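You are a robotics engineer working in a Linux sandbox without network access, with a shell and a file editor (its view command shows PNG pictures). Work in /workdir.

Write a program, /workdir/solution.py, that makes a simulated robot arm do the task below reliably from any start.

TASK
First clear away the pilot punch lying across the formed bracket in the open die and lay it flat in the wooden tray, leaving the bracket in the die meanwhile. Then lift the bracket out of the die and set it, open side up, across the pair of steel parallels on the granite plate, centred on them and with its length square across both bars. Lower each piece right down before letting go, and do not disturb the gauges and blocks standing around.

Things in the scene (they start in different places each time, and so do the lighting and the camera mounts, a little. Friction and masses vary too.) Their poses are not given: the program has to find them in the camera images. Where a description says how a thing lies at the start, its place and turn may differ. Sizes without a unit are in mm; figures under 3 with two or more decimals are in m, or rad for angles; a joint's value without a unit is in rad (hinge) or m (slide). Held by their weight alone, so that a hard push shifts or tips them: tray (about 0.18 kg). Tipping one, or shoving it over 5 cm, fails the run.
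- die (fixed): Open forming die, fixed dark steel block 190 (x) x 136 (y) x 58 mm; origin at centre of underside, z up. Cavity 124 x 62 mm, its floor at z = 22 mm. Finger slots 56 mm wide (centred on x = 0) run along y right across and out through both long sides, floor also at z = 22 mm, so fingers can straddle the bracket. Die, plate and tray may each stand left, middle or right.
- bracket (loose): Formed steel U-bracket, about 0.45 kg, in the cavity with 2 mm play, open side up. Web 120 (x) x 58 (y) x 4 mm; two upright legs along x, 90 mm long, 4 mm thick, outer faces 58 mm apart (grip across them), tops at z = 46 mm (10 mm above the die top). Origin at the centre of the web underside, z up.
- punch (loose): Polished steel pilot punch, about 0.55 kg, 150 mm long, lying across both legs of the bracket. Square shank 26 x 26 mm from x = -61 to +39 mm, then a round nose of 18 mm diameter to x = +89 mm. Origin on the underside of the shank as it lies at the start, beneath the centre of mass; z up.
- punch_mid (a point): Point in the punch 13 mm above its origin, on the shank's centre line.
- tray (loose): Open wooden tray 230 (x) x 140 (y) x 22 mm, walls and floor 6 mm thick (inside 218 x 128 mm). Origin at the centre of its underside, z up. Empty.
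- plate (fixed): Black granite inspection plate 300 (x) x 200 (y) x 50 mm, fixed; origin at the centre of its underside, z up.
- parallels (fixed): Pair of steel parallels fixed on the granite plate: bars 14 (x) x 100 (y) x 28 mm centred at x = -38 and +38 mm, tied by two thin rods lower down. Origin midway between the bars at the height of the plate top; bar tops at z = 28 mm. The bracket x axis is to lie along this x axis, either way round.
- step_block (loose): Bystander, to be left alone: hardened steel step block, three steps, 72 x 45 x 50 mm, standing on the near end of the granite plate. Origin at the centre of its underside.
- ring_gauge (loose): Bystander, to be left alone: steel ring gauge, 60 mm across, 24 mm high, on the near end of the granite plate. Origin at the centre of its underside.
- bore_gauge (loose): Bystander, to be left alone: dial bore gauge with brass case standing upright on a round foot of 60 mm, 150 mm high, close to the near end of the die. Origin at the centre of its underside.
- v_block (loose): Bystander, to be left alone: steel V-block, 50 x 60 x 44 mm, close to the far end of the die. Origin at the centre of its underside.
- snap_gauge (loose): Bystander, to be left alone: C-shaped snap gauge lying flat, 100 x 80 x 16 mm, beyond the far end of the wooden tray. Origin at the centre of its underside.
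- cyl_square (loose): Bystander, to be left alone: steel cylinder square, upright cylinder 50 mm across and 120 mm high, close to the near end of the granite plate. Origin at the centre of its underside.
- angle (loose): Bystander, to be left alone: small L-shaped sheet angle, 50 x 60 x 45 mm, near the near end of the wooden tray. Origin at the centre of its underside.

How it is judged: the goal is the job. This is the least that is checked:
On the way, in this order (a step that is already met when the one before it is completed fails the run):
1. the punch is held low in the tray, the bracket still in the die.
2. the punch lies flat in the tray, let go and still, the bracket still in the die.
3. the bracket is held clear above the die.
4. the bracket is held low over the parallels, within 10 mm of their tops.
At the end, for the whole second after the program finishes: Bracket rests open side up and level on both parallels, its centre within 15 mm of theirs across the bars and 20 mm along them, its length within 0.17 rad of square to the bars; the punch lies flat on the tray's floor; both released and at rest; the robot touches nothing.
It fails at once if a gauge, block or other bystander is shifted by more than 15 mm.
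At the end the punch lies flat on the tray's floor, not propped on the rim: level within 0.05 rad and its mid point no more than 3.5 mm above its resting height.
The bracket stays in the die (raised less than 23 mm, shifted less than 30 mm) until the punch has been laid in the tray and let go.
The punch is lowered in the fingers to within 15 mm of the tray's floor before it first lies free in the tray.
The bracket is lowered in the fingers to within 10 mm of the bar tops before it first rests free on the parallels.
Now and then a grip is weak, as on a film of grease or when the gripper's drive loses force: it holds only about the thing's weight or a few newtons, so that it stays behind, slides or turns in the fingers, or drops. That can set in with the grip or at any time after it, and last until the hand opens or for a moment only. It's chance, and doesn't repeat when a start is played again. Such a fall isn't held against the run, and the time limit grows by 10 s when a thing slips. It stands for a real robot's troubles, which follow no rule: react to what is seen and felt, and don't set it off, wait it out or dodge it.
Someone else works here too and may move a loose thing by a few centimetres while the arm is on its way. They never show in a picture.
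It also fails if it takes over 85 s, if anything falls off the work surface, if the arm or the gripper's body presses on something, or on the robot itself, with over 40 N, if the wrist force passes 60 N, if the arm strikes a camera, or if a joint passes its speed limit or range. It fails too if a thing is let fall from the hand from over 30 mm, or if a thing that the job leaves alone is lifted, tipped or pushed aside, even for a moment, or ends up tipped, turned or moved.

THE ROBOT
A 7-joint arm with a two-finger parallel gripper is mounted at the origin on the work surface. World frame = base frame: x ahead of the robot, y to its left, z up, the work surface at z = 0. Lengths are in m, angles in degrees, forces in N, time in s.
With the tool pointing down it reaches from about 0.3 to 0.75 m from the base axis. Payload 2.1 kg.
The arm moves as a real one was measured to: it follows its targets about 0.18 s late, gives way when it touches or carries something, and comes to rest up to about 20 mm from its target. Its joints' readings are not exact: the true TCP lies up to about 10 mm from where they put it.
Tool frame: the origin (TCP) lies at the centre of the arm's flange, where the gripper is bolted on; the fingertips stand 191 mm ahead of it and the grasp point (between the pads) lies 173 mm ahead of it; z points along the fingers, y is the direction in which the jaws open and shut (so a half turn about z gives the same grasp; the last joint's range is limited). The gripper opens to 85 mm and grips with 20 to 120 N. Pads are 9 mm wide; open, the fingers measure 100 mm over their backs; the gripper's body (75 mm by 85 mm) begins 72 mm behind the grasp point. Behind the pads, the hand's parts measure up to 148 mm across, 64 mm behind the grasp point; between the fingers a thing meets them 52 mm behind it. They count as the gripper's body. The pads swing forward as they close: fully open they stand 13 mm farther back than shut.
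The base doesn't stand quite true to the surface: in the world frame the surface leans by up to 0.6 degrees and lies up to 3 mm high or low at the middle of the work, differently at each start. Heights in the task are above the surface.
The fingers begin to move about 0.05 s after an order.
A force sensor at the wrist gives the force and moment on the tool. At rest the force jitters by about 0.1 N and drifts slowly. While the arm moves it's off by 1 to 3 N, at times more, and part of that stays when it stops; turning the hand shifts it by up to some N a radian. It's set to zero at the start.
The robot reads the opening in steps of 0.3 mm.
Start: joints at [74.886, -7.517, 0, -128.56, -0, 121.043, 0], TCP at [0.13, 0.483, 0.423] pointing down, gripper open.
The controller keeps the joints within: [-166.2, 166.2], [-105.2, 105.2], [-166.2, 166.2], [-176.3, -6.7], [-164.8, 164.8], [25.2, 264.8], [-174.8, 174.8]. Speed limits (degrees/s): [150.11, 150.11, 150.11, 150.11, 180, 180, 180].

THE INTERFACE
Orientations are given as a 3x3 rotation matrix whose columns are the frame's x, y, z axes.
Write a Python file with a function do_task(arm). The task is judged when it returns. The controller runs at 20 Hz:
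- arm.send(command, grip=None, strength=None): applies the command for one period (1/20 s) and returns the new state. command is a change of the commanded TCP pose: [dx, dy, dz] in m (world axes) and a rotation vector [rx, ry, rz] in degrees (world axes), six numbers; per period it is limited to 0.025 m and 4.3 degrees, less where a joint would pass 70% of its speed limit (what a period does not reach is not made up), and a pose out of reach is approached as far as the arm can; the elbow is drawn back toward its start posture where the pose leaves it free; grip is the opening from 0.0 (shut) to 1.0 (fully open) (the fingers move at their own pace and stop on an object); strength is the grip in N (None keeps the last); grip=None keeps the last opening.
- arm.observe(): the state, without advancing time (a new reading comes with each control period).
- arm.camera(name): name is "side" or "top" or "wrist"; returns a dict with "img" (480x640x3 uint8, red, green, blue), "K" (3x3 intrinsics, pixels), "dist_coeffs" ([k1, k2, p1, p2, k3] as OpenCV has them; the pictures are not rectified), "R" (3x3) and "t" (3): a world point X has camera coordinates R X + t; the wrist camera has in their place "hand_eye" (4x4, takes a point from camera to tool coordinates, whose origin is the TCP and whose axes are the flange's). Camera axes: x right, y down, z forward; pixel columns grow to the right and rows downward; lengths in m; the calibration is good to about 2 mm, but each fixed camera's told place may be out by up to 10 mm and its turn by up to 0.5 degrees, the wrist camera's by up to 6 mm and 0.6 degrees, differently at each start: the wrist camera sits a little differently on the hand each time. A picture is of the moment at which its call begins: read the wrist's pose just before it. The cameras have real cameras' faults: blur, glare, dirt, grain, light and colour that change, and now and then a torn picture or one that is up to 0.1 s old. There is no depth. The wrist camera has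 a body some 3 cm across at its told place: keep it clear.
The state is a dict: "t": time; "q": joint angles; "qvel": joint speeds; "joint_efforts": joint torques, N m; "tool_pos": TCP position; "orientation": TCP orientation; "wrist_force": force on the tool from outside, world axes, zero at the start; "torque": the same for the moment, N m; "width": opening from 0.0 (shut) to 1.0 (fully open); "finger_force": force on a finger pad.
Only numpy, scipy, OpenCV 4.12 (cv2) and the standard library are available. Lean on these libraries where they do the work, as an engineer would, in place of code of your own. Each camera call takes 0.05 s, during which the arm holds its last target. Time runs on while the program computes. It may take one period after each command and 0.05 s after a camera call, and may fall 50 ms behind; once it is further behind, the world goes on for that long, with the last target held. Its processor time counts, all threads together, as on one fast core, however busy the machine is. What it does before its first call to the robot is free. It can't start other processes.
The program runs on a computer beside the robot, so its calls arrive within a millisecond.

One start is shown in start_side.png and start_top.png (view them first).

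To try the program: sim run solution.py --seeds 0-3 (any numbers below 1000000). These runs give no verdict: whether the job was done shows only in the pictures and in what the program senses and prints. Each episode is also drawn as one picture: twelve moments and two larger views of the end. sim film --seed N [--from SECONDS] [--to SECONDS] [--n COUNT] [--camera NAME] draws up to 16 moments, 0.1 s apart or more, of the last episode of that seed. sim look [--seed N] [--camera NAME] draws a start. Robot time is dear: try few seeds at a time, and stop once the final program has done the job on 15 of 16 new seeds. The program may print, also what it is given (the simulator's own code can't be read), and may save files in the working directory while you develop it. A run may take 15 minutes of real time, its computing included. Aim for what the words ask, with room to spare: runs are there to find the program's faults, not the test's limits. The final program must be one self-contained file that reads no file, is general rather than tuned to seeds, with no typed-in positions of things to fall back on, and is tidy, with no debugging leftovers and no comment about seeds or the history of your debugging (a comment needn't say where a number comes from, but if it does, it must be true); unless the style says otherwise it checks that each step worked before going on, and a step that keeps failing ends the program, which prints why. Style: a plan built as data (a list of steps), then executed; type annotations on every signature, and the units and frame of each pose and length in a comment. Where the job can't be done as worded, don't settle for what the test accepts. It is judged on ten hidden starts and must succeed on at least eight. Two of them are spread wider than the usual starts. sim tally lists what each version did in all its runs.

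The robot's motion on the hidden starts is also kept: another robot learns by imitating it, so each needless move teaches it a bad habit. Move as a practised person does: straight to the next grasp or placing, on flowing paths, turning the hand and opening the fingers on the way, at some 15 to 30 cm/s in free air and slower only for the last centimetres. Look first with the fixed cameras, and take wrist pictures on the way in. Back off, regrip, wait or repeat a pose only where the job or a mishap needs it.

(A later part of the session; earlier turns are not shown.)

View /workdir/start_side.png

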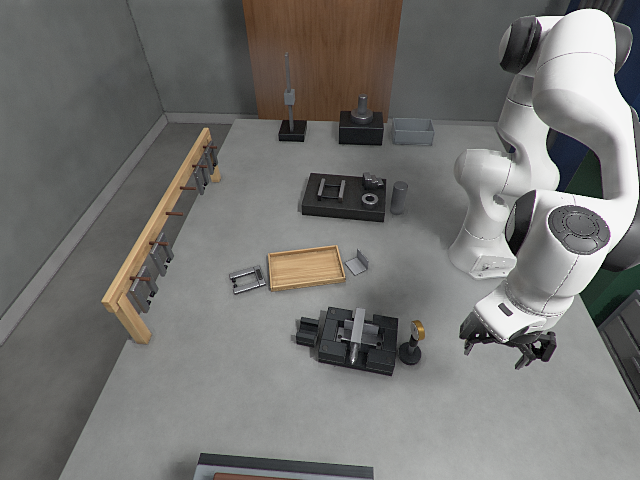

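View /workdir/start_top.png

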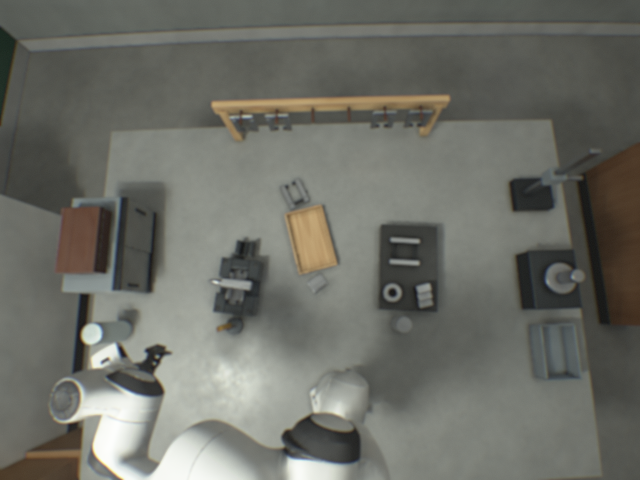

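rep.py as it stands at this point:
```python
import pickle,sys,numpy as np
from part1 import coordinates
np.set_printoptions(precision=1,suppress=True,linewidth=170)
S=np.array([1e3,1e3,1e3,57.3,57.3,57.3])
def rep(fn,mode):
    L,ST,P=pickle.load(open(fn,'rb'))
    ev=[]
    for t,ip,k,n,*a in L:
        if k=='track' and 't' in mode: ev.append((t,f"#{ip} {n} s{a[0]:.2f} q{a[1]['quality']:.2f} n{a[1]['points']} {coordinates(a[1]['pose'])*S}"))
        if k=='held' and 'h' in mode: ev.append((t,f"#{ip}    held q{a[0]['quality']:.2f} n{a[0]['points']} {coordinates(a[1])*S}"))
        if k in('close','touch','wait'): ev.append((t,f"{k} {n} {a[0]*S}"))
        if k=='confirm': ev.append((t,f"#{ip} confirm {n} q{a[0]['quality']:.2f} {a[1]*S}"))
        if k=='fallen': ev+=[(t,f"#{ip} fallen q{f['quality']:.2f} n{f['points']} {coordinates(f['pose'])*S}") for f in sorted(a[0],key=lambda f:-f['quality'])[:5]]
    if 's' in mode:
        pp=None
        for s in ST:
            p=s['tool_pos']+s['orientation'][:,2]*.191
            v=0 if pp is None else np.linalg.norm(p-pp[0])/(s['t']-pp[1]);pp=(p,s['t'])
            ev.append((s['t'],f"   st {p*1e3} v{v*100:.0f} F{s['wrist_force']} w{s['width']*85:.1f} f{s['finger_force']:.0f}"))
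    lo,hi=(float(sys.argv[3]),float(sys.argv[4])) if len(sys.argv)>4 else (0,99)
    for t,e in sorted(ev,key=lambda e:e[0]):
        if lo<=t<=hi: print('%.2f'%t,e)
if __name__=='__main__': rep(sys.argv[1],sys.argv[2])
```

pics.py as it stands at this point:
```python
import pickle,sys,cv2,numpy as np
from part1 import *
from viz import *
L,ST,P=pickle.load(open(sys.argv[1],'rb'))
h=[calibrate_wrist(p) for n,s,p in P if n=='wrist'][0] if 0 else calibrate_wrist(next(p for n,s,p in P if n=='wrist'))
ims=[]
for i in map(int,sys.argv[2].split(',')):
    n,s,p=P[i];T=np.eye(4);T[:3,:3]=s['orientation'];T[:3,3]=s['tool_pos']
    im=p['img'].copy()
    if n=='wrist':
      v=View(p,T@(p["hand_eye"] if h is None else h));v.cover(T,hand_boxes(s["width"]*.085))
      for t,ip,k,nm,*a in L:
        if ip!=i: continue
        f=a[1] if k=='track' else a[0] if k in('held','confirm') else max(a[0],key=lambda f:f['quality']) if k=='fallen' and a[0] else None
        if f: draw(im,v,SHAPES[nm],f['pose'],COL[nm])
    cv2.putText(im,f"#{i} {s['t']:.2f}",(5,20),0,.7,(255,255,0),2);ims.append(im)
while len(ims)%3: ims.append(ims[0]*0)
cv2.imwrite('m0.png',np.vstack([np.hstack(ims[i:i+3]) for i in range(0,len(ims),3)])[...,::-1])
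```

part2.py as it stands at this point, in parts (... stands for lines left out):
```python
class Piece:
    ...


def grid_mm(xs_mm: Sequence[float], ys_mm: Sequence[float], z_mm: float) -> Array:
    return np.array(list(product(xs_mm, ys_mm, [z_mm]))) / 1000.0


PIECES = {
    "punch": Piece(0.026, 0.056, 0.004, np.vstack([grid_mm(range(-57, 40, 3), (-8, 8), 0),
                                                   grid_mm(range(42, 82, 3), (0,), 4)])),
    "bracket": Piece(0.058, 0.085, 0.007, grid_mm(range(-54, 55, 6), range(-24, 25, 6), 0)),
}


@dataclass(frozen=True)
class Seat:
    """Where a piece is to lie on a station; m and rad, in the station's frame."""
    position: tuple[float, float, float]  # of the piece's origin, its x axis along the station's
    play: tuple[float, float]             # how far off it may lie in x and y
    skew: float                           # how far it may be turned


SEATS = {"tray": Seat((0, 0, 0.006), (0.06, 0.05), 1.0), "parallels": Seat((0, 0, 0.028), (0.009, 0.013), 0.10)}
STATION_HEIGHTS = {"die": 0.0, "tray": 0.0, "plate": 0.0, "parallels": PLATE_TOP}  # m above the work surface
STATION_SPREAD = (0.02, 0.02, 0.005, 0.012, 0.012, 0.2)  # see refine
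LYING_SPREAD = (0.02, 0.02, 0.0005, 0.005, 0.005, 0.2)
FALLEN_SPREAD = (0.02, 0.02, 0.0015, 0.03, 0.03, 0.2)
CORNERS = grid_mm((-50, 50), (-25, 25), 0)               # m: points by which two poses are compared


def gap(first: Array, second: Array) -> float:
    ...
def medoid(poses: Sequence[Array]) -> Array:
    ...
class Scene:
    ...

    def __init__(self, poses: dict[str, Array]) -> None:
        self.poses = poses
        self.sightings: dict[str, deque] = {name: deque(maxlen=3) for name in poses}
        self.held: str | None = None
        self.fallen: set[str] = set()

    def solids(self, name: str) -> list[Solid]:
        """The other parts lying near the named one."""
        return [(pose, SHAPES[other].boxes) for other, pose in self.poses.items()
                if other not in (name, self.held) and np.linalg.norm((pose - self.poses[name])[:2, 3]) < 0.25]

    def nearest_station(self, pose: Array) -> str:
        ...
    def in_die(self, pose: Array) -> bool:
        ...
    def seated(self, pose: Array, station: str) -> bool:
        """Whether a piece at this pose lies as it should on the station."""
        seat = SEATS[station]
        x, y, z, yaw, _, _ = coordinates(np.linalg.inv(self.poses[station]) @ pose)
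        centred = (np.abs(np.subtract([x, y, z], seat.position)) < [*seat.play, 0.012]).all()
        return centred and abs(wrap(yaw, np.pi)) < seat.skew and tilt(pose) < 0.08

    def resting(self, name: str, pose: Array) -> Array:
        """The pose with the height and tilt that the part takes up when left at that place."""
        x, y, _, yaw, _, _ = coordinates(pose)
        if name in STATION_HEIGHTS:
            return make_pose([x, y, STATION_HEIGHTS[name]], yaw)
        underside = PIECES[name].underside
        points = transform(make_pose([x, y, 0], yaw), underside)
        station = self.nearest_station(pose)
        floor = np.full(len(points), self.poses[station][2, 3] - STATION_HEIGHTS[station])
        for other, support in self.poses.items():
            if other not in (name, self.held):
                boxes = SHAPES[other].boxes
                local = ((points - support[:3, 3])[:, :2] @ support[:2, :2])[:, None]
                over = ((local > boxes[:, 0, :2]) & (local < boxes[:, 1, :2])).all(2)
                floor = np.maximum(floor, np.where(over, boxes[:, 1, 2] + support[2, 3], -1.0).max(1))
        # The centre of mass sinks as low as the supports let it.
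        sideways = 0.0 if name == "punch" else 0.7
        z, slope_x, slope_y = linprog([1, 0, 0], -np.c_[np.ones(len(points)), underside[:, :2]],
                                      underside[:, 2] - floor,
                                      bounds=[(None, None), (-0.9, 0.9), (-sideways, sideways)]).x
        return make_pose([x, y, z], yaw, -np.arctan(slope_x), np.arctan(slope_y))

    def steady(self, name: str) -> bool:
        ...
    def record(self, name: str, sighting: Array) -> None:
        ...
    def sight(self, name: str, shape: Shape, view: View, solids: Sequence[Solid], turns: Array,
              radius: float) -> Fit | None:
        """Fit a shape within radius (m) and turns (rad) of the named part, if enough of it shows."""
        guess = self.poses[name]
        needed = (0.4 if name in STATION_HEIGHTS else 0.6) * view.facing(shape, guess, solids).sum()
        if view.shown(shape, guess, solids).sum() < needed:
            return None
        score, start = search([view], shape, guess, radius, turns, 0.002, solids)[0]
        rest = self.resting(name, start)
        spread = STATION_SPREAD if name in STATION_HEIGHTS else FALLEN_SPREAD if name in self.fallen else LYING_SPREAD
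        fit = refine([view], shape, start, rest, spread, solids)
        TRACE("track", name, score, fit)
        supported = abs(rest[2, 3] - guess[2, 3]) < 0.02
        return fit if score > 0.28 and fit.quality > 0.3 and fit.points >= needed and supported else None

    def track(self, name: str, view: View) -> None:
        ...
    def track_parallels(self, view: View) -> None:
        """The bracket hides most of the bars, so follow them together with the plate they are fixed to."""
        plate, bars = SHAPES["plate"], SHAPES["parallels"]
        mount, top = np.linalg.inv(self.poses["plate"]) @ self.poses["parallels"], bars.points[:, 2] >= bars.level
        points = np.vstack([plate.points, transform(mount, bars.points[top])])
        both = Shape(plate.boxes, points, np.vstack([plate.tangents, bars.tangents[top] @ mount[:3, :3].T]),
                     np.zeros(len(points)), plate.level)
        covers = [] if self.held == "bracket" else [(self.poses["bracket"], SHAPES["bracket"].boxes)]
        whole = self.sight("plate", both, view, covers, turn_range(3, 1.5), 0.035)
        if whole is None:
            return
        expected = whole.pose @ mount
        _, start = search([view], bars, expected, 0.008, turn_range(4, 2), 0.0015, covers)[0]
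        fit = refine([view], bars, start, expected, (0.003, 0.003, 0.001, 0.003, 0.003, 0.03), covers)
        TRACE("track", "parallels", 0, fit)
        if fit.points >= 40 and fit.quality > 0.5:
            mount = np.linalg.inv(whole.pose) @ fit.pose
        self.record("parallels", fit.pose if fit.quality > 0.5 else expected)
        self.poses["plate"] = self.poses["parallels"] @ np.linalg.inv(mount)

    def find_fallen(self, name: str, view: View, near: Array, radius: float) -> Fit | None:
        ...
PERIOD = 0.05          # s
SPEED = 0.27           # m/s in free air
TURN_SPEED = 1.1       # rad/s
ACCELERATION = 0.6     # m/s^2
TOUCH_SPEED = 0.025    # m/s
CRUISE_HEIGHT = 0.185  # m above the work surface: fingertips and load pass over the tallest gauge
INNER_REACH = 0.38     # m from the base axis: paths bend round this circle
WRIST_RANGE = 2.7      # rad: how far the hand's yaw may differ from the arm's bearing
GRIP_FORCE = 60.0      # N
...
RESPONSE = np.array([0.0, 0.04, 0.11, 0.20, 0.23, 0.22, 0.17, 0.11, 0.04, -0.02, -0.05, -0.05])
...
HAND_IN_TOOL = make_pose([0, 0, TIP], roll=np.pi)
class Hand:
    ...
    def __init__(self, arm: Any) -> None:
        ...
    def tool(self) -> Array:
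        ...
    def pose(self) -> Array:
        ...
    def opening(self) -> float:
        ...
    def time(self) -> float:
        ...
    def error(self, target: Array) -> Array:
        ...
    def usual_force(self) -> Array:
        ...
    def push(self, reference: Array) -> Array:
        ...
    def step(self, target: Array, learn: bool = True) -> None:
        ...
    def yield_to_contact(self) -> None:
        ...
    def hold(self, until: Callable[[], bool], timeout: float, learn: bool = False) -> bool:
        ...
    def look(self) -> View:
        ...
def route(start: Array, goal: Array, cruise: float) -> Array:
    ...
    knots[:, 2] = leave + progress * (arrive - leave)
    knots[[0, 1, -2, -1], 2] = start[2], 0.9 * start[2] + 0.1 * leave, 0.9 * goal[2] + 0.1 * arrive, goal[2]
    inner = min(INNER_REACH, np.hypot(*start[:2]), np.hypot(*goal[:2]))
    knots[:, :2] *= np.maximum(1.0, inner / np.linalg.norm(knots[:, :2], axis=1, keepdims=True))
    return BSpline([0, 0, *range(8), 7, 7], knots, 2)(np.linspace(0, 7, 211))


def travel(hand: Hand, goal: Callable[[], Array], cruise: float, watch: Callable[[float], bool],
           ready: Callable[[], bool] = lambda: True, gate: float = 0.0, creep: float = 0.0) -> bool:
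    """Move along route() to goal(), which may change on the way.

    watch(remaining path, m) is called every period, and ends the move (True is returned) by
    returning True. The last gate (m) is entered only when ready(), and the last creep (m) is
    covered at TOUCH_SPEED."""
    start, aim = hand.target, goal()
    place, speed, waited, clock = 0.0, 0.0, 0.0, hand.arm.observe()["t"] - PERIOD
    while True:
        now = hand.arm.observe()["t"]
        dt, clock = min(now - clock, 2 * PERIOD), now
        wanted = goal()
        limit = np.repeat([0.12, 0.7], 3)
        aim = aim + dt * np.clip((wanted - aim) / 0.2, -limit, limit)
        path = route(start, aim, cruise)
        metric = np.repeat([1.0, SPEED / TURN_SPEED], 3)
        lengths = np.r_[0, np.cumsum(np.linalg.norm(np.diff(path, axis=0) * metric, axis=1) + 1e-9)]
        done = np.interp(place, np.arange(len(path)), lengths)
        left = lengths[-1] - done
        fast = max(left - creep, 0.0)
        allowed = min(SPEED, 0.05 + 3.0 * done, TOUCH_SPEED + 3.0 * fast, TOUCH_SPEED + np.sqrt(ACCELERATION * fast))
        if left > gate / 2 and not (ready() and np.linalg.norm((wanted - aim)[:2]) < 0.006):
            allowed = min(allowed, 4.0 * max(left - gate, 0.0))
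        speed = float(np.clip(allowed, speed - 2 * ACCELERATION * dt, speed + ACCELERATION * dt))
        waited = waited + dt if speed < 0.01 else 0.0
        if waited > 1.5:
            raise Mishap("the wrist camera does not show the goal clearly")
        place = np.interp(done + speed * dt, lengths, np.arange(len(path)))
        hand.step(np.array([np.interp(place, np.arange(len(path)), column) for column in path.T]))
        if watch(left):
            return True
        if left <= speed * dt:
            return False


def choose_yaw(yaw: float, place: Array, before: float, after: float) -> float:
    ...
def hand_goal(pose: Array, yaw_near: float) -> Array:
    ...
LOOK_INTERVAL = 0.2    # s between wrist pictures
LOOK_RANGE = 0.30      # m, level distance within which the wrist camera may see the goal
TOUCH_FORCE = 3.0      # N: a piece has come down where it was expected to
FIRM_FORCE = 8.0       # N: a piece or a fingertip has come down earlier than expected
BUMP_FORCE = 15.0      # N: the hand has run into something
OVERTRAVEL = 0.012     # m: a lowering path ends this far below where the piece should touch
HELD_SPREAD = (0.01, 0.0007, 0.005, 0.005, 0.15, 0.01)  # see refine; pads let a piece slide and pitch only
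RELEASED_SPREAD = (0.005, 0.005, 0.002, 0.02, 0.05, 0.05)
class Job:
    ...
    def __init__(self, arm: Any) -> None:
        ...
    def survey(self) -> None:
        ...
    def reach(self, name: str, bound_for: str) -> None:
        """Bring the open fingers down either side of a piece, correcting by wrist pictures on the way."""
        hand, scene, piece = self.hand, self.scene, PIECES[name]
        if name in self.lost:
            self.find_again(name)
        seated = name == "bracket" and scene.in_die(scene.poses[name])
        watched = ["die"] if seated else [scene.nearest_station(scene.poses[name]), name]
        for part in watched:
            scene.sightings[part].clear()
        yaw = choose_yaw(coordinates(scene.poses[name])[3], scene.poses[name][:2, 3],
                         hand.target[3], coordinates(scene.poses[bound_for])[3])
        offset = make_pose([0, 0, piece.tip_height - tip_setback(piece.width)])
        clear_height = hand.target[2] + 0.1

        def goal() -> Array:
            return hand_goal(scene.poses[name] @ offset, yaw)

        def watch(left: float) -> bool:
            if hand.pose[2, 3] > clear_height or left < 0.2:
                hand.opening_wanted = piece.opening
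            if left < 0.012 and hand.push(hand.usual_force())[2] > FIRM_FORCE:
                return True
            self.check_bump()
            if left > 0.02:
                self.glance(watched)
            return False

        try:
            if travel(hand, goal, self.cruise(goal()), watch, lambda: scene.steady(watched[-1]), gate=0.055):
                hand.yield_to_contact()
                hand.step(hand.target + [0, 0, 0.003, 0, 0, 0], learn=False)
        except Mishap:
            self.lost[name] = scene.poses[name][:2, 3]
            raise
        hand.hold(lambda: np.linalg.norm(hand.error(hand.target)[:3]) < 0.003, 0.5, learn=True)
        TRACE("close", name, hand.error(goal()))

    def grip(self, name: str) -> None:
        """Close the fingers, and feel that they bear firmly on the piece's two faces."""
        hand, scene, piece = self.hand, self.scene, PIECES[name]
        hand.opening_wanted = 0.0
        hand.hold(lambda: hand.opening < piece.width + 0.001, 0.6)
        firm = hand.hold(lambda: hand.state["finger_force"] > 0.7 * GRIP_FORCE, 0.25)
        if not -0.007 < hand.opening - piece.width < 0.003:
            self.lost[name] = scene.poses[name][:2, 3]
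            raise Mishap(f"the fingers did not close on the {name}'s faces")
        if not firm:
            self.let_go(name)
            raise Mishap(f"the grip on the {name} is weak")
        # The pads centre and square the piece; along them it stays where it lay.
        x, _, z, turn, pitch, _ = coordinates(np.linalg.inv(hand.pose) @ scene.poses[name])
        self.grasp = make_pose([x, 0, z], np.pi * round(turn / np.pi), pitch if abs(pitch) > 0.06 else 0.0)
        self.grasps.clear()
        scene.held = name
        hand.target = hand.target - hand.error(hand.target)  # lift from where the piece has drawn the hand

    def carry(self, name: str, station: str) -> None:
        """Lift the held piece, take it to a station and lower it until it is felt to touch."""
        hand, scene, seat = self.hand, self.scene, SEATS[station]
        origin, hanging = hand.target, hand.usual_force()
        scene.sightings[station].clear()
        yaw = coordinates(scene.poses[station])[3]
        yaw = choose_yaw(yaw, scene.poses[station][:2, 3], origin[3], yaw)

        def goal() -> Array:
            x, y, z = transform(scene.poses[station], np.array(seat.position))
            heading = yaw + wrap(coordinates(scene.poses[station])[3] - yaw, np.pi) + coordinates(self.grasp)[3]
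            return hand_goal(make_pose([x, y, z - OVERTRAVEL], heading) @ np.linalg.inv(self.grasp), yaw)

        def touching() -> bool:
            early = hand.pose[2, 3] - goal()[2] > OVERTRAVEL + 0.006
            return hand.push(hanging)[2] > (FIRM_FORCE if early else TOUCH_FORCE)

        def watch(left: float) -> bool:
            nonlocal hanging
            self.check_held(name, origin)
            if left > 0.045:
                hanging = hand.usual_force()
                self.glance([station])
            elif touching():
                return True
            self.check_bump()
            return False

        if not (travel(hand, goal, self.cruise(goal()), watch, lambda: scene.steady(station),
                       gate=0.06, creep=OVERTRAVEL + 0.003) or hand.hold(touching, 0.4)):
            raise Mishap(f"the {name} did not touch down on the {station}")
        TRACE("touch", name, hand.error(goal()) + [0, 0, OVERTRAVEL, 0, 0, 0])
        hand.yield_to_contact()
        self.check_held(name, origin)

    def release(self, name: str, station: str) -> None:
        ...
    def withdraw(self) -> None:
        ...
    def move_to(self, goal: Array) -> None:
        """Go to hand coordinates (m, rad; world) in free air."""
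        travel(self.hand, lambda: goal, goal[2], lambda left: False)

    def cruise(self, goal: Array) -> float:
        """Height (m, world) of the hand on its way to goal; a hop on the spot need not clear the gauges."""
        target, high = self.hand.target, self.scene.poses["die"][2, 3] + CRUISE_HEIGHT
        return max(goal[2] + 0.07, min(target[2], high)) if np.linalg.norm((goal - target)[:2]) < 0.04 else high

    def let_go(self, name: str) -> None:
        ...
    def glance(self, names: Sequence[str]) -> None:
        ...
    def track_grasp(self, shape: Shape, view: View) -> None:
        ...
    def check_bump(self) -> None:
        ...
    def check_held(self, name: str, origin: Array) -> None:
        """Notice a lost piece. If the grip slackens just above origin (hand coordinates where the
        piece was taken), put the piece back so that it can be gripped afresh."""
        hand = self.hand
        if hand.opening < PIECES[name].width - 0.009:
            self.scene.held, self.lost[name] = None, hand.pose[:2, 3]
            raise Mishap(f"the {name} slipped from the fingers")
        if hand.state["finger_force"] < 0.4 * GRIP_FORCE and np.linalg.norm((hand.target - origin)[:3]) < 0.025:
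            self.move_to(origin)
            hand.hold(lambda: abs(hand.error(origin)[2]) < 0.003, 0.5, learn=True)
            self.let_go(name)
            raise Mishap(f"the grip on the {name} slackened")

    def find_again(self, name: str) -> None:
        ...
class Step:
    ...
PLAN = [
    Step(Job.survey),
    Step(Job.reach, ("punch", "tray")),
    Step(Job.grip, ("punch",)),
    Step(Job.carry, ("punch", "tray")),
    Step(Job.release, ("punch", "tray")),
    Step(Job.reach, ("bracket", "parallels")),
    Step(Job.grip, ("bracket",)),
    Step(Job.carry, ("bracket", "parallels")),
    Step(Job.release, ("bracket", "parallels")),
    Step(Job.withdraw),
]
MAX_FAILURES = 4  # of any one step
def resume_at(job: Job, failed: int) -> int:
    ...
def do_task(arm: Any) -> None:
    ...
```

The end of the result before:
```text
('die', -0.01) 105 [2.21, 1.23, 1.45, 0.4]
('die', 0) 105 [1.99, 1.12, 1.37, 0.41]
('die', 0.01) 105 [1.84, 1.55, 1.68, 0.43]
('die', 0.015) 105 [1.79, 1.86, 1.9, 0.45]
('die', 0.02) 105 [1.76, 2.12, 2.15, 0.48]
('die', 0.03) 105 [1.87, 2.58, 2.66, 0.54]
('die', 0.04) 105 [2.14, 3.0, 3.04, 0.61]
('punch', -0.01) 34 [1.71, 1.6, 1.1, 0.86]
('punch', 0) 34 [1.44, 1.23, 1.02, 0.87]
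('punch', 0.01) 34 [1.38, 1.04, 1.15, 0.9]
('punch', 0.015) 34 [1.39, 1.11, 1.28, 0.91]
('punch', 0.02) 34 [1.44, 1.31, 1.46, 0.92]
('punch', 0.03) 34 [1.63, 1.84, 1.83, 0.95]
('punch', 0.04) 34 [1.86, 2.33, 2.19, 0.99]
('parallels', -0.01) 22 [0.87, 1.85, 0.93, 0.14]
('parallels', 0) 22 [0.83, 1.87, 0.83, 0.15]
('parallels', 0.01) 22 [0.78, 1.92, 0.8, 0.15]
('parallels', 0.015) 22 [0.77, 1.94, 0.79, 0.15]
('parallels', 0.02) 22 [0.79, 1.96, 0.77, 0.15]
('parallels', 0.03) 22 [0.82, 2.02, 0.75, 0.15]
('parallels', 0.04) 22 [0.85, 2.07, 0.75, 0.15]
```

```bash
cd /workdir; python3 - <<'E'
def sub(s,a,b,new):
    i=s.index(a); j=s.index(b,i); return s[:i]+new+s[j:]
def rep(s,a,b):
    assert a in s,a
    return s.replace(a,b)
s=open('part2.py').read()
s=rep(s,"Piece(0.026, 0.056, 0.004","Piece(0.026, 0.056, 0.005")
s=rep(s,"Piece(0.058, 0.085, 0.007","Piece(0.058, 0.085, 0.010")
s=rep(s,"tilt(pose) < 0.08","tilt(pose) < 0.11")
s=sub(s,"STATION_SPREAD =","CORNERS",'''# How far a sighting may depart from a part's resting pose; see refine.
SPREADS = {
    "die": (0.02, 0.02, 0.005, 0.012, 0.012, 0.2),
    "plate": (0.02, 0.02, 0.002, 0.006, 0.006, 0.2),
    "tray": (0.02, 0.02, 0.0003, 0.002, 0.002, 0.2),
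    "punch": (0.02, 0.02, 0.0005, 0.005, 0.005, 0.2),
    "parallels": (0.003, 0.003, 0.001, 0.003, 0.003, 0.03),
}
FALLEN_SPREAD = (0.02, 0.02, 0.0015, 0.03, 0.03, 0.2)
LEAST_SHOWN = {"die": 0.4, "plate": 0.25, "tray": 0.4, "punch": 0.6, "bracket": 0.6}  # share of its edges
''')
s=rep(s,"(0.4 if name in STATION_HEIGHTS else 0.6) *","LEAST_SHOWN[name] *")
s=rep(s,"        spread = STATION_SPREAD if name in STATION_HEIGHTS else FALLEN_SPREAD if name in self.fallen else LYING_SPREAD\n        fit = refine([view], shape, start, rest, spread, solids)",
"        fit = refine([view], shape, start, rest, FALLEN_SPREAD if name in self.fallen else SPREADS[name], solids)")
s=rep(s,"(0.003, 0.003, 0.001, 0.003, 0.003, 0.03), covers",'SPREADS["parallels"], covers')
s=rep(s,"            return make_pose([x, y, STATION_HEIGHTS[name]], yaw)","            return make_pose([x, y, 0.0 if name == \"die\" else self.surface + STATION_HEIGHTS[name]], yaw)")
s=rep(s,"""        station = self.nearest_station(pose)
        floor = np.full(len(points), self.poses[station][2, 3] - STATION_HEIGHTS[station])
""","""        floor = np.full(len(points), self.surface)
""")
s=rep(s,"    def solids(self",'''    @property
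    def surface(self) -> float:
        """Height (m, world) of the work surface; of all the parts, the die shows it best."""
        return float(self.poses["die"][2, 3])

    def solids(self''')
s=rep(s,'self.scene.poses["die"][2, 3] + CRUISE_HEIGHT','self.scene.surface + CRUISE_HEIGHT')
s=sub(s,"def travel(","    start, aim =",'''def travel(hand: Hand, goal: Callable[[], Array], cruise: float, watch: Callable[[float], bool] = lambda left: False,
           keep_off: Callable[[], float] = lambda: 0.0, creep: float = 0.0) -> bool:
    """Move along route() to goal(), which may change on the way.

    watch(path left, m) is called every period, and ends the move (True is returned) by returning
    True. keep_off() is the length (m) at the end of the path that may not be entered yet.
    The last creep (m) is covered at TOUCH_SPEED."""
''')
s=sub(s,"        allowed = min(SPEED","        speed = float",'''        allowed = min(SPEED, 0.06 + 3.0 * done, TOUCH_SPEED + 2.6 * fast, TOUCH_SPEED + np.sqrt(ACCELERATION * fast))
        barred = max(keep_off(), 0.05 if np.linalg.norm((wanted - aim)[:2]) > 0.008 else 0.0)
        if 0 < 0.7 * barred < left:
            allowed = min(allowed, 4.0 * max(left - barred, 0.0))
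''')
s=rep(s,"travel(self.hand, lambda: goal, goal[2], lambda left: False)","travel(self.hand, lambda: goal, goal[2])")
s=rep(s,"watch, lambda: scene.steady(watched[-1]), gate=0.055):","watch, lambda: 0.0 if scene.steady(watched[-1]) else 0.055):")
s=rep(s,"""        hand.hold(lambda: np.linalg.norm(hand.error(hand.target)[:3]) < 0.003, 0.5, learn=True)
        TRACE("close", name, hand.error(goal()))
""","")
s=rep(s,"""        hand.opening_wanted = 0.0
""","""        hand.hold(lambda: (np.abs(hand.error(hand.target)[:3]) < 0.0035).all(), 0.4, learn=True)
        TRACE("close", name, hand.error(hand.target))
        hand.opening_wanted = 0.0
""")
s=rep(s,"hand.hold(lambda: abs(hand.error(origin)[2]) < 0.003, 0.5, learn=True)","hand.hold(lambda: abs(hand.error(origin)[2]) < 0.006, 0.3, learn=True)")
s=rep(s,"""watch, lambda: scene.steady(station),
                       gate=0.06, creep=OVERTRAVEL + 0.003) or hand.hold(touching, 0.4)):""","""watch, keep_off, creep=OVERTRAVEL + 0.003)
                or hand.hold(touching, 0.4)):""")
s=rep(s,"""        def watch(left: float) -> bool:
            nonlocal hanging
""",'''        def keep_off() -> float:
            """Stay well up until the station is seen, and just short of it until the hand is in line."""
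            if not scene.steady(station):
                return 0.06
            in_line = np.linalg.norm(hand.error(goal())[:2]) < seat.aim
            return 0.0 if in_line or hand.time > last_high + 1.2 else OVERTRAVEL + 0.009

        def watch(left: float) -> bool:
            nonlocal hanging, last_high
''')
s=rep(s,"                hanging = hand.usual_force()\n","                hanging, last_high = hand.usual_force(), hand.time\n")
s=rep(s,"origin, hanging = hand.target, hand.usual_force()","origin, hanging, last_high = hand.target, hand.usual_force(), hand.time")
s=rep(s,"    play: tuple","    aim: float                            # how near the hand is to be before it touches down\n    play: tuple")
s=sub(s,"SEATS = {","STATION_HEIGHTS",'''SEATS = {
    "tray": Seat((0, 0, 0.006), 0.015, (0.06, 0.05), 1.0),
    "parallels": Seat((0, 0, 0.028), 0.0035, (0.011, 0.015), 0.12),
}
''')
open('part2.py','w').write(s)
E
cat > go.sh <<'E'
cat part1.py part2.py devtail.py $2 > dev.py; sim run dev.py --seeds $1 > last.txt
python3 - <<'F'
import re,subprocess
t=open('last.txt').read()
for blk in re.split(r'(?=^seed \d+: )',t,flags=re.M):
    blk='\n'.join(l for l in blk.splitlines() if 'printed:' not in l and ' drawn' not in l).replace('(forces smoothed over 0.04 s; joint_speed as a share of its limit)','')
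    print(blk)
    m=re.search(r'runs/r\d+.pkl',blk)
    if m: print(subprocess.run(['python3','rep.py',m.group(0),'x'],capture_output=True,text=True).stdout,end='')
print(re.findall(r'film_\d+',t)[:1])
F
E
bash go.sh 5-10
```

```text

seed 5: stopped at 25.38 s: the program stopped with an error, or used up its computing time (25.38 s, 0.13 s of it while the program computed)
  peaks : {'wrist_N': 11.37, 'joint_speed': 0.25}
    Traceback (most recent call last):
      File "/workdir/dev.py", line 1118, in do_task
        _pk.dump((_LOG,_ST,_PIC),open(fn,'wb')); print(fn)
        ~~~~~~~~^^^^^^^^^^^^^^^^^^^^^^^^^^^^^^^
    OSError: [Errno 27] File too large
    At 19.3 s, carry: the wrist camera does not show the goal clearly.
    At 21.3 s, carry: the wrist camera does not show the goal clearly.
    At 23.3 s, carry: the wrist camera does not show the goal clearly.
    At 25.3 s, carry: the wrist camera does not show the goal clearly.
    Stopped: carry failed 4 times, last because the wrist camera does not show the goal clearly.
seed 6: ran (19.63 s, 0.13 s of it while the program computed)
  peaks : {'wrist_N': 10.19, 'joint_speed': 0.26}
    Done in 18.3 s.
    /workdir/runs/r21873209.pkl
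3.13 close punch [-2.8 -1.5  3.3 -0.1 -0.1 -0.1]
7.78 touch punch [-2.1 -2.4 -0.  -0.1  0.8 -0.2]
7.98 #19 confirm punch q0.67 [2.3 1.5 5.1 0.2 0.6 0.5]
12.43 close bracket [-3.4 -1.5 -1.2  0.1  0.2  0.2]
17.03 touch bracket [ 3.7 -1.4  0.  -0.   0.2 -0.5]
17.23 #35 confirm bracket q0.74 [-0.1  0.6 30.1  0.2 -0.2 -0.5]
seed 7: ran (19.27 s, 0.12 s of it while the program computed)
  peaks : {'wrist_N': 9.69, 'joint_speed': 0.31}
    Done in 18.0 s.
    /workdir/runs/r21873447.pkl
3.27 close punch [-2.7 -2.   1.8  0.3  0.1 -0.5]
7.38 touch punch [-2.9 -1.3  3.8 -0.   0.2 -0.3]
7.58 #25 confirm punch q0.67 [ 3.2  1.8  1.   1.  -0.1 -0.5]
10.68 close bracket [ 0.2 -0.5 -3.1  0.   0.   0. ]
16.68 touch bracket [ 2.2 -1.9  3.6 -0.4  0.2  0.1]
16.88 #46 confirm bracket q0.80 [-2.9  1.4 27.7  0.5 -0.7 -0.2]
seed 8: ran (19.97 s, 0.12 s of it while the program computed)
  peaks : {'wrist_N': 11.57, 'joint_speed': 0.35}
    Done in 18.7 s.
    /workdir/runs/r21873210.pkl
5.03 close punch [ 1.5  0.2 -2.8  0.3 -0.  -0. ]
8.93 touch punch [-1.  -1.6 -1.1 -0.2  0.4 -0.3]
9.12 #21 confirm punch q0.76 [   0.6    1.9    6.9 -179.1    1.    -0.3]
12.82 close bracket [-2.8  1.4 -0.2  0.1 -0.1  0.2]
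17.38 touch bracket [-0.8  1.4 -0.4  0.3  0.6  0.2]
17.57 #37 confirm bracket q0.76 [ 3.6 -0.5 30.3 -1.8 -1.1  0.1]
seed 9: ran (20.12 s, 0.12 s of it while the program computed)
  peaks : {'wrist_N': 9.98, 'joint_speed': 0.3}
    Done in 18.8 s.
    /workdir/runs/r21876578.pkl
4.03 close punch [-2.8 -2.2 -2.3  0.9  0.1  0.1]
8.03 touch punch [-1.1 -1.9 -0.5  0.2 -0.  -0.7]
8.22 #24 confirm punch q0.58 [   0.4    2.5    4.8 -178.9    1.1   -0.5]
12.03 close bracket [-3.3 -1.6 -2.3 -0.2  0.1  0.2]
17.52 touch bracket [ 2.3 -1.9  0.8 -0.8  0.5  0.1]
17.73 #40 confirm bracket q0.76 [-3.1  2.6 28.4  1.2  1.1 -0.5]
seed 10: ran (19.32 s, 0.12 s of it while the program computed)
  peaks : {'wrist_N': 13.41, 'joint_speed': 0.32}
    Done in 18.0 s.
    /workdir/runs/r21876277.pkl
6 run
3.27 close punch [-3.3 -2.1  3.1 -0.3  0.1 -0.4]
7.37 touch punch [-1.9 -2.3  2.5  0.1  0.2 -0.6]
7.57 #21 confirm punch q0.72 [ 2.5  2.3  2.3  0.9 -2.8  0.1]
10.92 close bracket [-0.4 -0.6 -2.8 -0.   0.1  0. ]
16.72 touch bracket [ 2.7 -1.2  0.2 -0.4  0.1  0.1]
16.92 #37 confirm bracket q0.70 [-1.5  2.2 28.4 -0.6  0.6 -0.2]
['film_32']
```

```bash
cd /workdir; rm runs/r2180* runs/r2183*; find runs -size +45M -ls; python3 - <<'E'
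s=open('devtail.py').read()
s=s.replace("_pk.dump((_LOG,_ST,_PIC),open(fn,'wb')); print(fn)","""_pk.dump((_LOG,_ST,[(n,s,dict(p,img=cv2.imencode('.jpg',p['img'],[cv2.IMWRITE_JPEG_QUALITY,98,cv2.IMWRITE_JPEG_SAMPLING_FACTOR,cv2.IMWRITE_JPEG_SAMPLING_FACTOR_444])[1])) for n,s,p in _PIC]),open(fn,'wb')); print(fn)""")
open('devtail.py','w').write(s)
s=open('pics.py').read()
s=s.replace("h=[calib","for n,s,p in P:\n    if p['img'].ndim<3: p['img']=cv2.imdecode(p['img'],1)\nh=[calib")
open('pics.py','w').write(s)
E
bash go.sh 5; python3 rep.py $(grep -o 'runs/r.*' last.txt) th 14 19.5
```

```text
  5275724  65536 -rw-r--r--   1 agent    agent    67108864 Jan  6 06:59 runs/r21875033.pkl

seed 5: ran (17.32 s, 0.12 s of it while the program computed)
  peaks : {'wrist_N': 9.11, 'joint_speed': 0.24}
    At 8.8 s, carry: the punch did not touch down on the tray.
    At 11.1 s, carry: the punch did not touch down on the tray.
    At 13.7 s, carry: the punch did not touch down on the tray.
    At 16.0 s, carry: the punch did not touch down on the tray.
    Stopped: carry failed 4 times, last because the punch did not touch down on the tray.
    /workdir/runs/r21881290.pkl
1 run
2.62 close punch [-2.3 -0.4 -2.3 -0.8 -0.1 -0.1]
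['film_33']
14.12 #33    held q0.75 n59 [ 5.7 -0.1 -7.2  0.  -3.3  0. ]
14.32 #34    held q0.77 n59 [ 5.8  0.  -6.8 -0.  -3.3  0. ]
14.32 #34 tray s0.62 q0.36 n101 [ 485.3 -386.2    4.1  -15.2    0.    -0. ]
```

```bash
cd /workdir; rm runs/r21875033.pkl; python3 rep.py runs/r21881290.pkl th 0 11.2; python3 rep.py runs/r21881290.pkl s 2.5 9 | awk 'NR%2==0'; python3 pics.py runs/r21881290.pkl 7,11,15,18,20,23
```

View /workdir/m0.png

View /workdir/pics/film_32_5.png

```text
0.32 #3 die s0.43 q0.71 n110 [384.4 433.9   2.2 -12.8  -0.2   0.4]
0.52 #4 die s0.44 q0.71 n106 [384.3 433.8   2.7 -12.8  -0.2   0.5]
0.72 #5 die s0.46 q0.72 n114 [384.7 433.9   1.8 -12.4  -0.3   0.5]
0.92 #6 die s0.49 q0.69 n124 [381.4 434.7   5.  -11.7  -0.3   0.2]
0.92 #6 punch s0.39 q0.51 n64 [385.  443.2  70.7  81.8  -0.   -0. ]
1.12 #7 die s0.45 q0.66 n152 [381.9 434.    4.  -11.9  -0.5   0.5]
1.12 #7 punch s0.52 q0.54 n113 [381.1 435.2  72.   82.1  -0.   -0. ]
1.32 #8 die s0.53 q0.66 n192 [381.9 433.4   2.9 -12.2  -0.2   0.9]
1.32 #8 punch s0.52 q0.46 n99 [382.2 434.5  70.9  83.7   0.   -0. ]
1.52 #9 die s0.53 q0.69 n166 [380.4 432.3   2.5 -12.1  -0.2   0.5]
1.52 #9 punch s0.47 q0.55 n118 [377.4 425.5  70.6  79.3   0.   -0. ]
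1.72 #10 die s0.55 q0.72 n188 [379.9 431.    4.1 -12.1  -0.4   0.2]
1.72 #10 punch s0.57 q0.68 n133 [379.4 433.3  72.2  82.1  -0.    0. ]
1.92 #11 die s0.50 q0.78 n185 [380.1 433.2   4.8 -12.2   0.3  -0. ]
1.92 #11 punch s0.55 q0.69 n79 [313.9 473.1  62.9  78.2  -0.   -0. ]
2.12 #12 die s0.54 q0.68 n167 [377.6 432.    4.  -12.1  -0.4   0.4]
2.12 #12 punch s0.55 q0.63 n121 [377.4 428.3  72.   80.4   0.   -0. ]
2.62 close punch [-2.3 -0.4 -2.3 -0.8 -0.1 -0.1]
5.82 #13    held q0.75 n60 [ 6.  -0.2 -7.  -0.  -3.4  0. ]
6.02 #14    held q0.80 n59 [ 6.  -0.2 -7.2 -0.  -3.4 -0. ]
6.02 #14 tray s0.38 q0.43 n81 [ 482.5 -366.5    4.   -15.5   -0.     0. ]
6.22 #15    held q0.85 n61 [ 5.7 -0.  -4.9 -0.1  0.6  0. ]
6.22 #15 tray s0.56 q0.63 n92 [ 478.9 -378.7    4.   -14.7    0.     0. ]
6.42 #16    held q0.84 n59 [ 5.7 -0.3 -3.7 -0.  -3.2  0. ]
6.42 #16 tray s0.72 q0.55 n126 [ 483.7 -381.8    4.1  -15.     0.    -0. ]
6.62 #17    held q0.82 n59 [ 5.8 -0.3 -4.3  0.1 -3.2  0. ]
6.62 #17 tray s0.59 q0.68 n100 [ 477.  -381.1    4.   -15.2    0.     0. ]
6.82 #18    held q0.79 n59 [ 5.8 -0.5 -5.   0.1 -3.3  0. ]
6.82 #18 tray s0.74 q0.63 n129 [ 476.2 -381.3    4.   -15.3   -0.     0. ]
7.02 #19    held q0.82 n59 [ 5.8 -0.4 -4.6  0.1 -3.3  0.1]
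7.02 #19 tray s0.75 q0.64 n121 [ 477.5 -374.8    4.   -14.9   -0.     0. ]
7.22 #20    held q0.82 n59 [ 5.8 -0.4 -4.6  0.1 -3.2  0.1]
7.22 #20 tray s0.73 q0.54 n114 [ 478.2 -375.1    4.   -15.    -0.     0. ]
8.87 #21    held q0.75 n59 [ 5.6 -0.1 -6.9 -0.  -3.3  0.1]
8.87 #21 tray s0.56 q0.48 n93 [ 483.8 -377.     4.1  -14.7    0.    -0. ]
9.07 #22    held q0.71 n59 [ 5.7 -0.1 -7.  -0.  -3.3  0. ]
9.07 #22 tray s0.58 q0.44 n95 [ 488.  -371.2    4.1  -15.     0.    -0. ]
9.27 #23    held q0.70 n59 [ 5.8 -0.4 -8.6  0.  -3.4  0. ]
9.27 #23 tray s0.58 q0.46 n96 [ 488.5 -371.     4.1  -14.7    0.    -0. ]
9.47 #24    held q0.77 n59 [ 6.  -0.6 -9.4  0.1 -3.5  0. ]
9.47 #24 tray s0.64 q0.41 n99 [ 482.9 -381.7    4.   -14.5   -0.    -0. ]
11.17 #25    held q0.75 n59 [ 5.7 -0.1 -6.9  0.  -3.3  0. ]
11.17 #25 tray s0.48 q0.48 n82 [ 484.9 -378.6    3.9  -15.1   -0.     0. ]
2.57    st [380.6 430.1  80.5] v5 F[ 0.4 -0.6 -0.3] w56.0 f0
2.62    st [379.9 429.2  78.7] v4 F[ 0.3 -0.3 -0. ] w56.0 f0
2.72    st [378.7 428.4  76.7] v2 F[-0.  -0.3 -0.1] w50.2 f0
2.82    st [377.9 428.8  76.1] v1 F[ 0.2 -0.3  0.1] w35.3 f0
2.92    st [377.6 429.7  76.6] v2 F[ 1.2  0.1 -3.2] w23.4 f60
3.02    st [377.5 429.6  76.5] v0 F[-0.  -1.   2.1] w23.4 f61
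3.12    st [377.6 429.7  76.5] v0 F[ 0.2 -0.5 -0.6] w23.4 f61
3.22    st [377.6 429.8  76.8] v0 F[ 0.6 -0.3 -4.5] w23.4 f60
3.32    st [377.4 430.4  78.1] v2 F[ 0.3 -0.5 -6. ] w23.4 f60
3.42    st [376.  430.9  84.2] v8 F[-0.7 -0.2 -7.2] w23.4 f60
3.52    st [374.1 431.2  98.7] v17 F[-0.1  0.2 -7.5] w23.4 f60
3.62    st [374.2 431.3 122.8] v26 F[-1.2  1.1 -7.1] w23.4 f60
3.72    st [376.8 427.1 152.4] v31 F[ 0.3  2.6 -5. ] w23.4 f60
3.82    st [382.1 414.3 178.9] v30 F[-0.2  1.4 -4.3] w23.4 f60
3.92    st [389.3 393.2 195.8] v28 F[ 0.4  0.9 -3.6] w23.4 f60
4.02    st [394.9 366.4 200.5] v28 F[ 1.6  0.7 -3.7] w23.4 f60
4.12    st [396.2 336.6 196.7] v30 F[ 0.4  0.4 -4.8] w23.4 f60
4.22    st [394.8 308.1 190.3] v28 F[ 1.  -0.7 -5.2] w23.4 f60
4.32    st [394.6 283.9 185.6] v24 F[-0.3 -0.6 -5.7] w23.4 f60
4.42    st [396.1 262.5 184.3] v21 F[ 0.6  0.5 -5.7] w23.4 f60
4.52    st [398.7 241.2 185.8] v22 F[-0.4  0.6 -5.4] w23.4 f60
4.62    st [402.  218.4 188.4] v24 F[ 0.5  1.  -5.5] w23.4 f60
4.72    st [405.5 194.4 190.5] v25 F[ 0.   0.5 -4.8] w23.4 f60
4.82    st [408.9 170.  191.5] v25 F[-0.2  0.4 -6.4] w23.4 f60
4.92    st [411.9 146.2 191.2] v24 F[ 0.1  0.3 -6. ] w23.4 f60
5.02    st [414.6 123.  190.2] v23 F[ 0.2  0.6 -6.1] w23.4 f60
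5.12    st [417.5 100.2 189.2] v23 F[ 0.5  0.7 -5.3] w23.4 f60
5.22    st [420.8  77.4 188.6] v23 F[ 0.6 -0.4 -5.1] w23.4 f60
5.32    st [424.2  54.3 188.4] v24 F[ 0.6  0.3 -5.3] w23.4 f60
5.42    st [427.1  30.8 188.1] v24 F[ 1.1  0.1 -5.5] w23.4 f60
5.52    st [428.8   7.4 187.8] v23 F[ 0.2  0.1 -5.6] w23.4 f60
5.62    st [429.6 -15.6 187.8] v23 F[ 0.7 -0.3 -6.3] w23.4 f60
5.72    st [430.7 -38.  189.4] v23 F[-0.1  0.8 -5.1] w23.4 f60
5.82    st [433.9 -60.9 191.9] v24 F[-0.3 -0.4 -3.6] w23.4 f60
5.97    st [440.9 -95.9 193.9] v23 F[-0.8 -0.8 -4.7] w23.4 f60
6.12    st [ 448.  -131.7  192.3] v25 F[ 0.7 -0.2 -6. ] w23.4 f60
6.22    st [ 452.6 -155.4  190.1] v24 F[-0.5  1.  -5.4] w23.4 f60
6.37    st [ 462.  -196.1  188.1] v30 F[ 1.2 -0.1 -5.9] w23.4 f60
6.52    st [ 465.7 -241.6  187. ] v31 F[ 1.2 -1.2 -6.1] w23.4 f60
6.62    st [ 465.4 -271.7  186.8] v29 F[ 0.6  0.5 -5.9] w23.4 f60
6.77    st [ 466.6 -312.7  185.3] v26 F[-1.1 -2.  -5. ] w23.4 f60
6.92    st [ 468.6 -345.5  174.2] v23 F[ 0.6 -1.3 -4.8] w23.4 f60
7.02    st [ 467.6 -361.9  158.9] v22 F[ 0.8 -1.4 -3.6] w23.4 f60
7.17    st [ 469.5 -376.2  120.6] v29 F[-0.9 -1.  -4.7] w23.4 f60
7.32    st [ 472.9 -379.6   78.2] v28 F[ 0.8 -0.2 -6.2] w23.4 f60
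7.42    st [ 474.  -379.2   55.9] v20 F[-0.1 -0.6 -6.3] w23.4 f60
7.52    st [ 476.  -378.2   41. ] v13 F[ 0.6  0.2 -6.8] w23.4 f60
7.62    st [ 477.6 -377.8   33.2] v6 F[ 0.6 -0.7 -6.6] w23.4 f60
7.72    st [ 477.9 -378.1   30.1] v3 F[ 0.5 -0.3 -5.8] w23.4 f60
7.82    st [ 477.4 -378.6   27.5] v3 F[ 0.3 -0.5 -5.5] w23.4 f60
7.92    st [ 476.3 -378.    24.3] v4 F[ 0.9 -0.5 -5.4] w23.4 f60
8.02    st [ 475.2 -376.    20.7] v4 F[ 0.6  0.1 -5.4] w23.4 f60
8.12    st [ 474.8 -373.3   17.6] v4 F[ 0.5 -0.7 -5.7] w23.4 f60
8.22    st [ 474.7 -371.    15.2] v3 F[ 0.3 -0.3 -5.9] w23.4 f60
8.32    st [ 474.4 -370.    13.5] v2 F[ 0.8 -0.  -5.4] w23.4 f60
8.42    st [ 473.5 -370.1   12.2] v2 F[ 0.5  0.1 -5.6] w23.4 f60
8.52    st [ 472.4 -370.9   11. ] v2 F[ 0.3  0.  -5.4] w23.4 f60
8.62    st [ 471.6 -371.7    9.6] v2 F[ 0.4  0.2 -5.5] w23.4 f60
8.72    st [ 471.2 -372.     8.7] v1 F[ 0.8 -0.2 -4.7] w23.4 f60
8.82    st [ 471.2 -372.     8.3] v0 F[ 0.1  0.3 -2. ] w23.4 f60
8.97    st [ 471.2 -372.1    8.1] v0 F[ 0.2  0.2 -1.8] w23.4 f60
```

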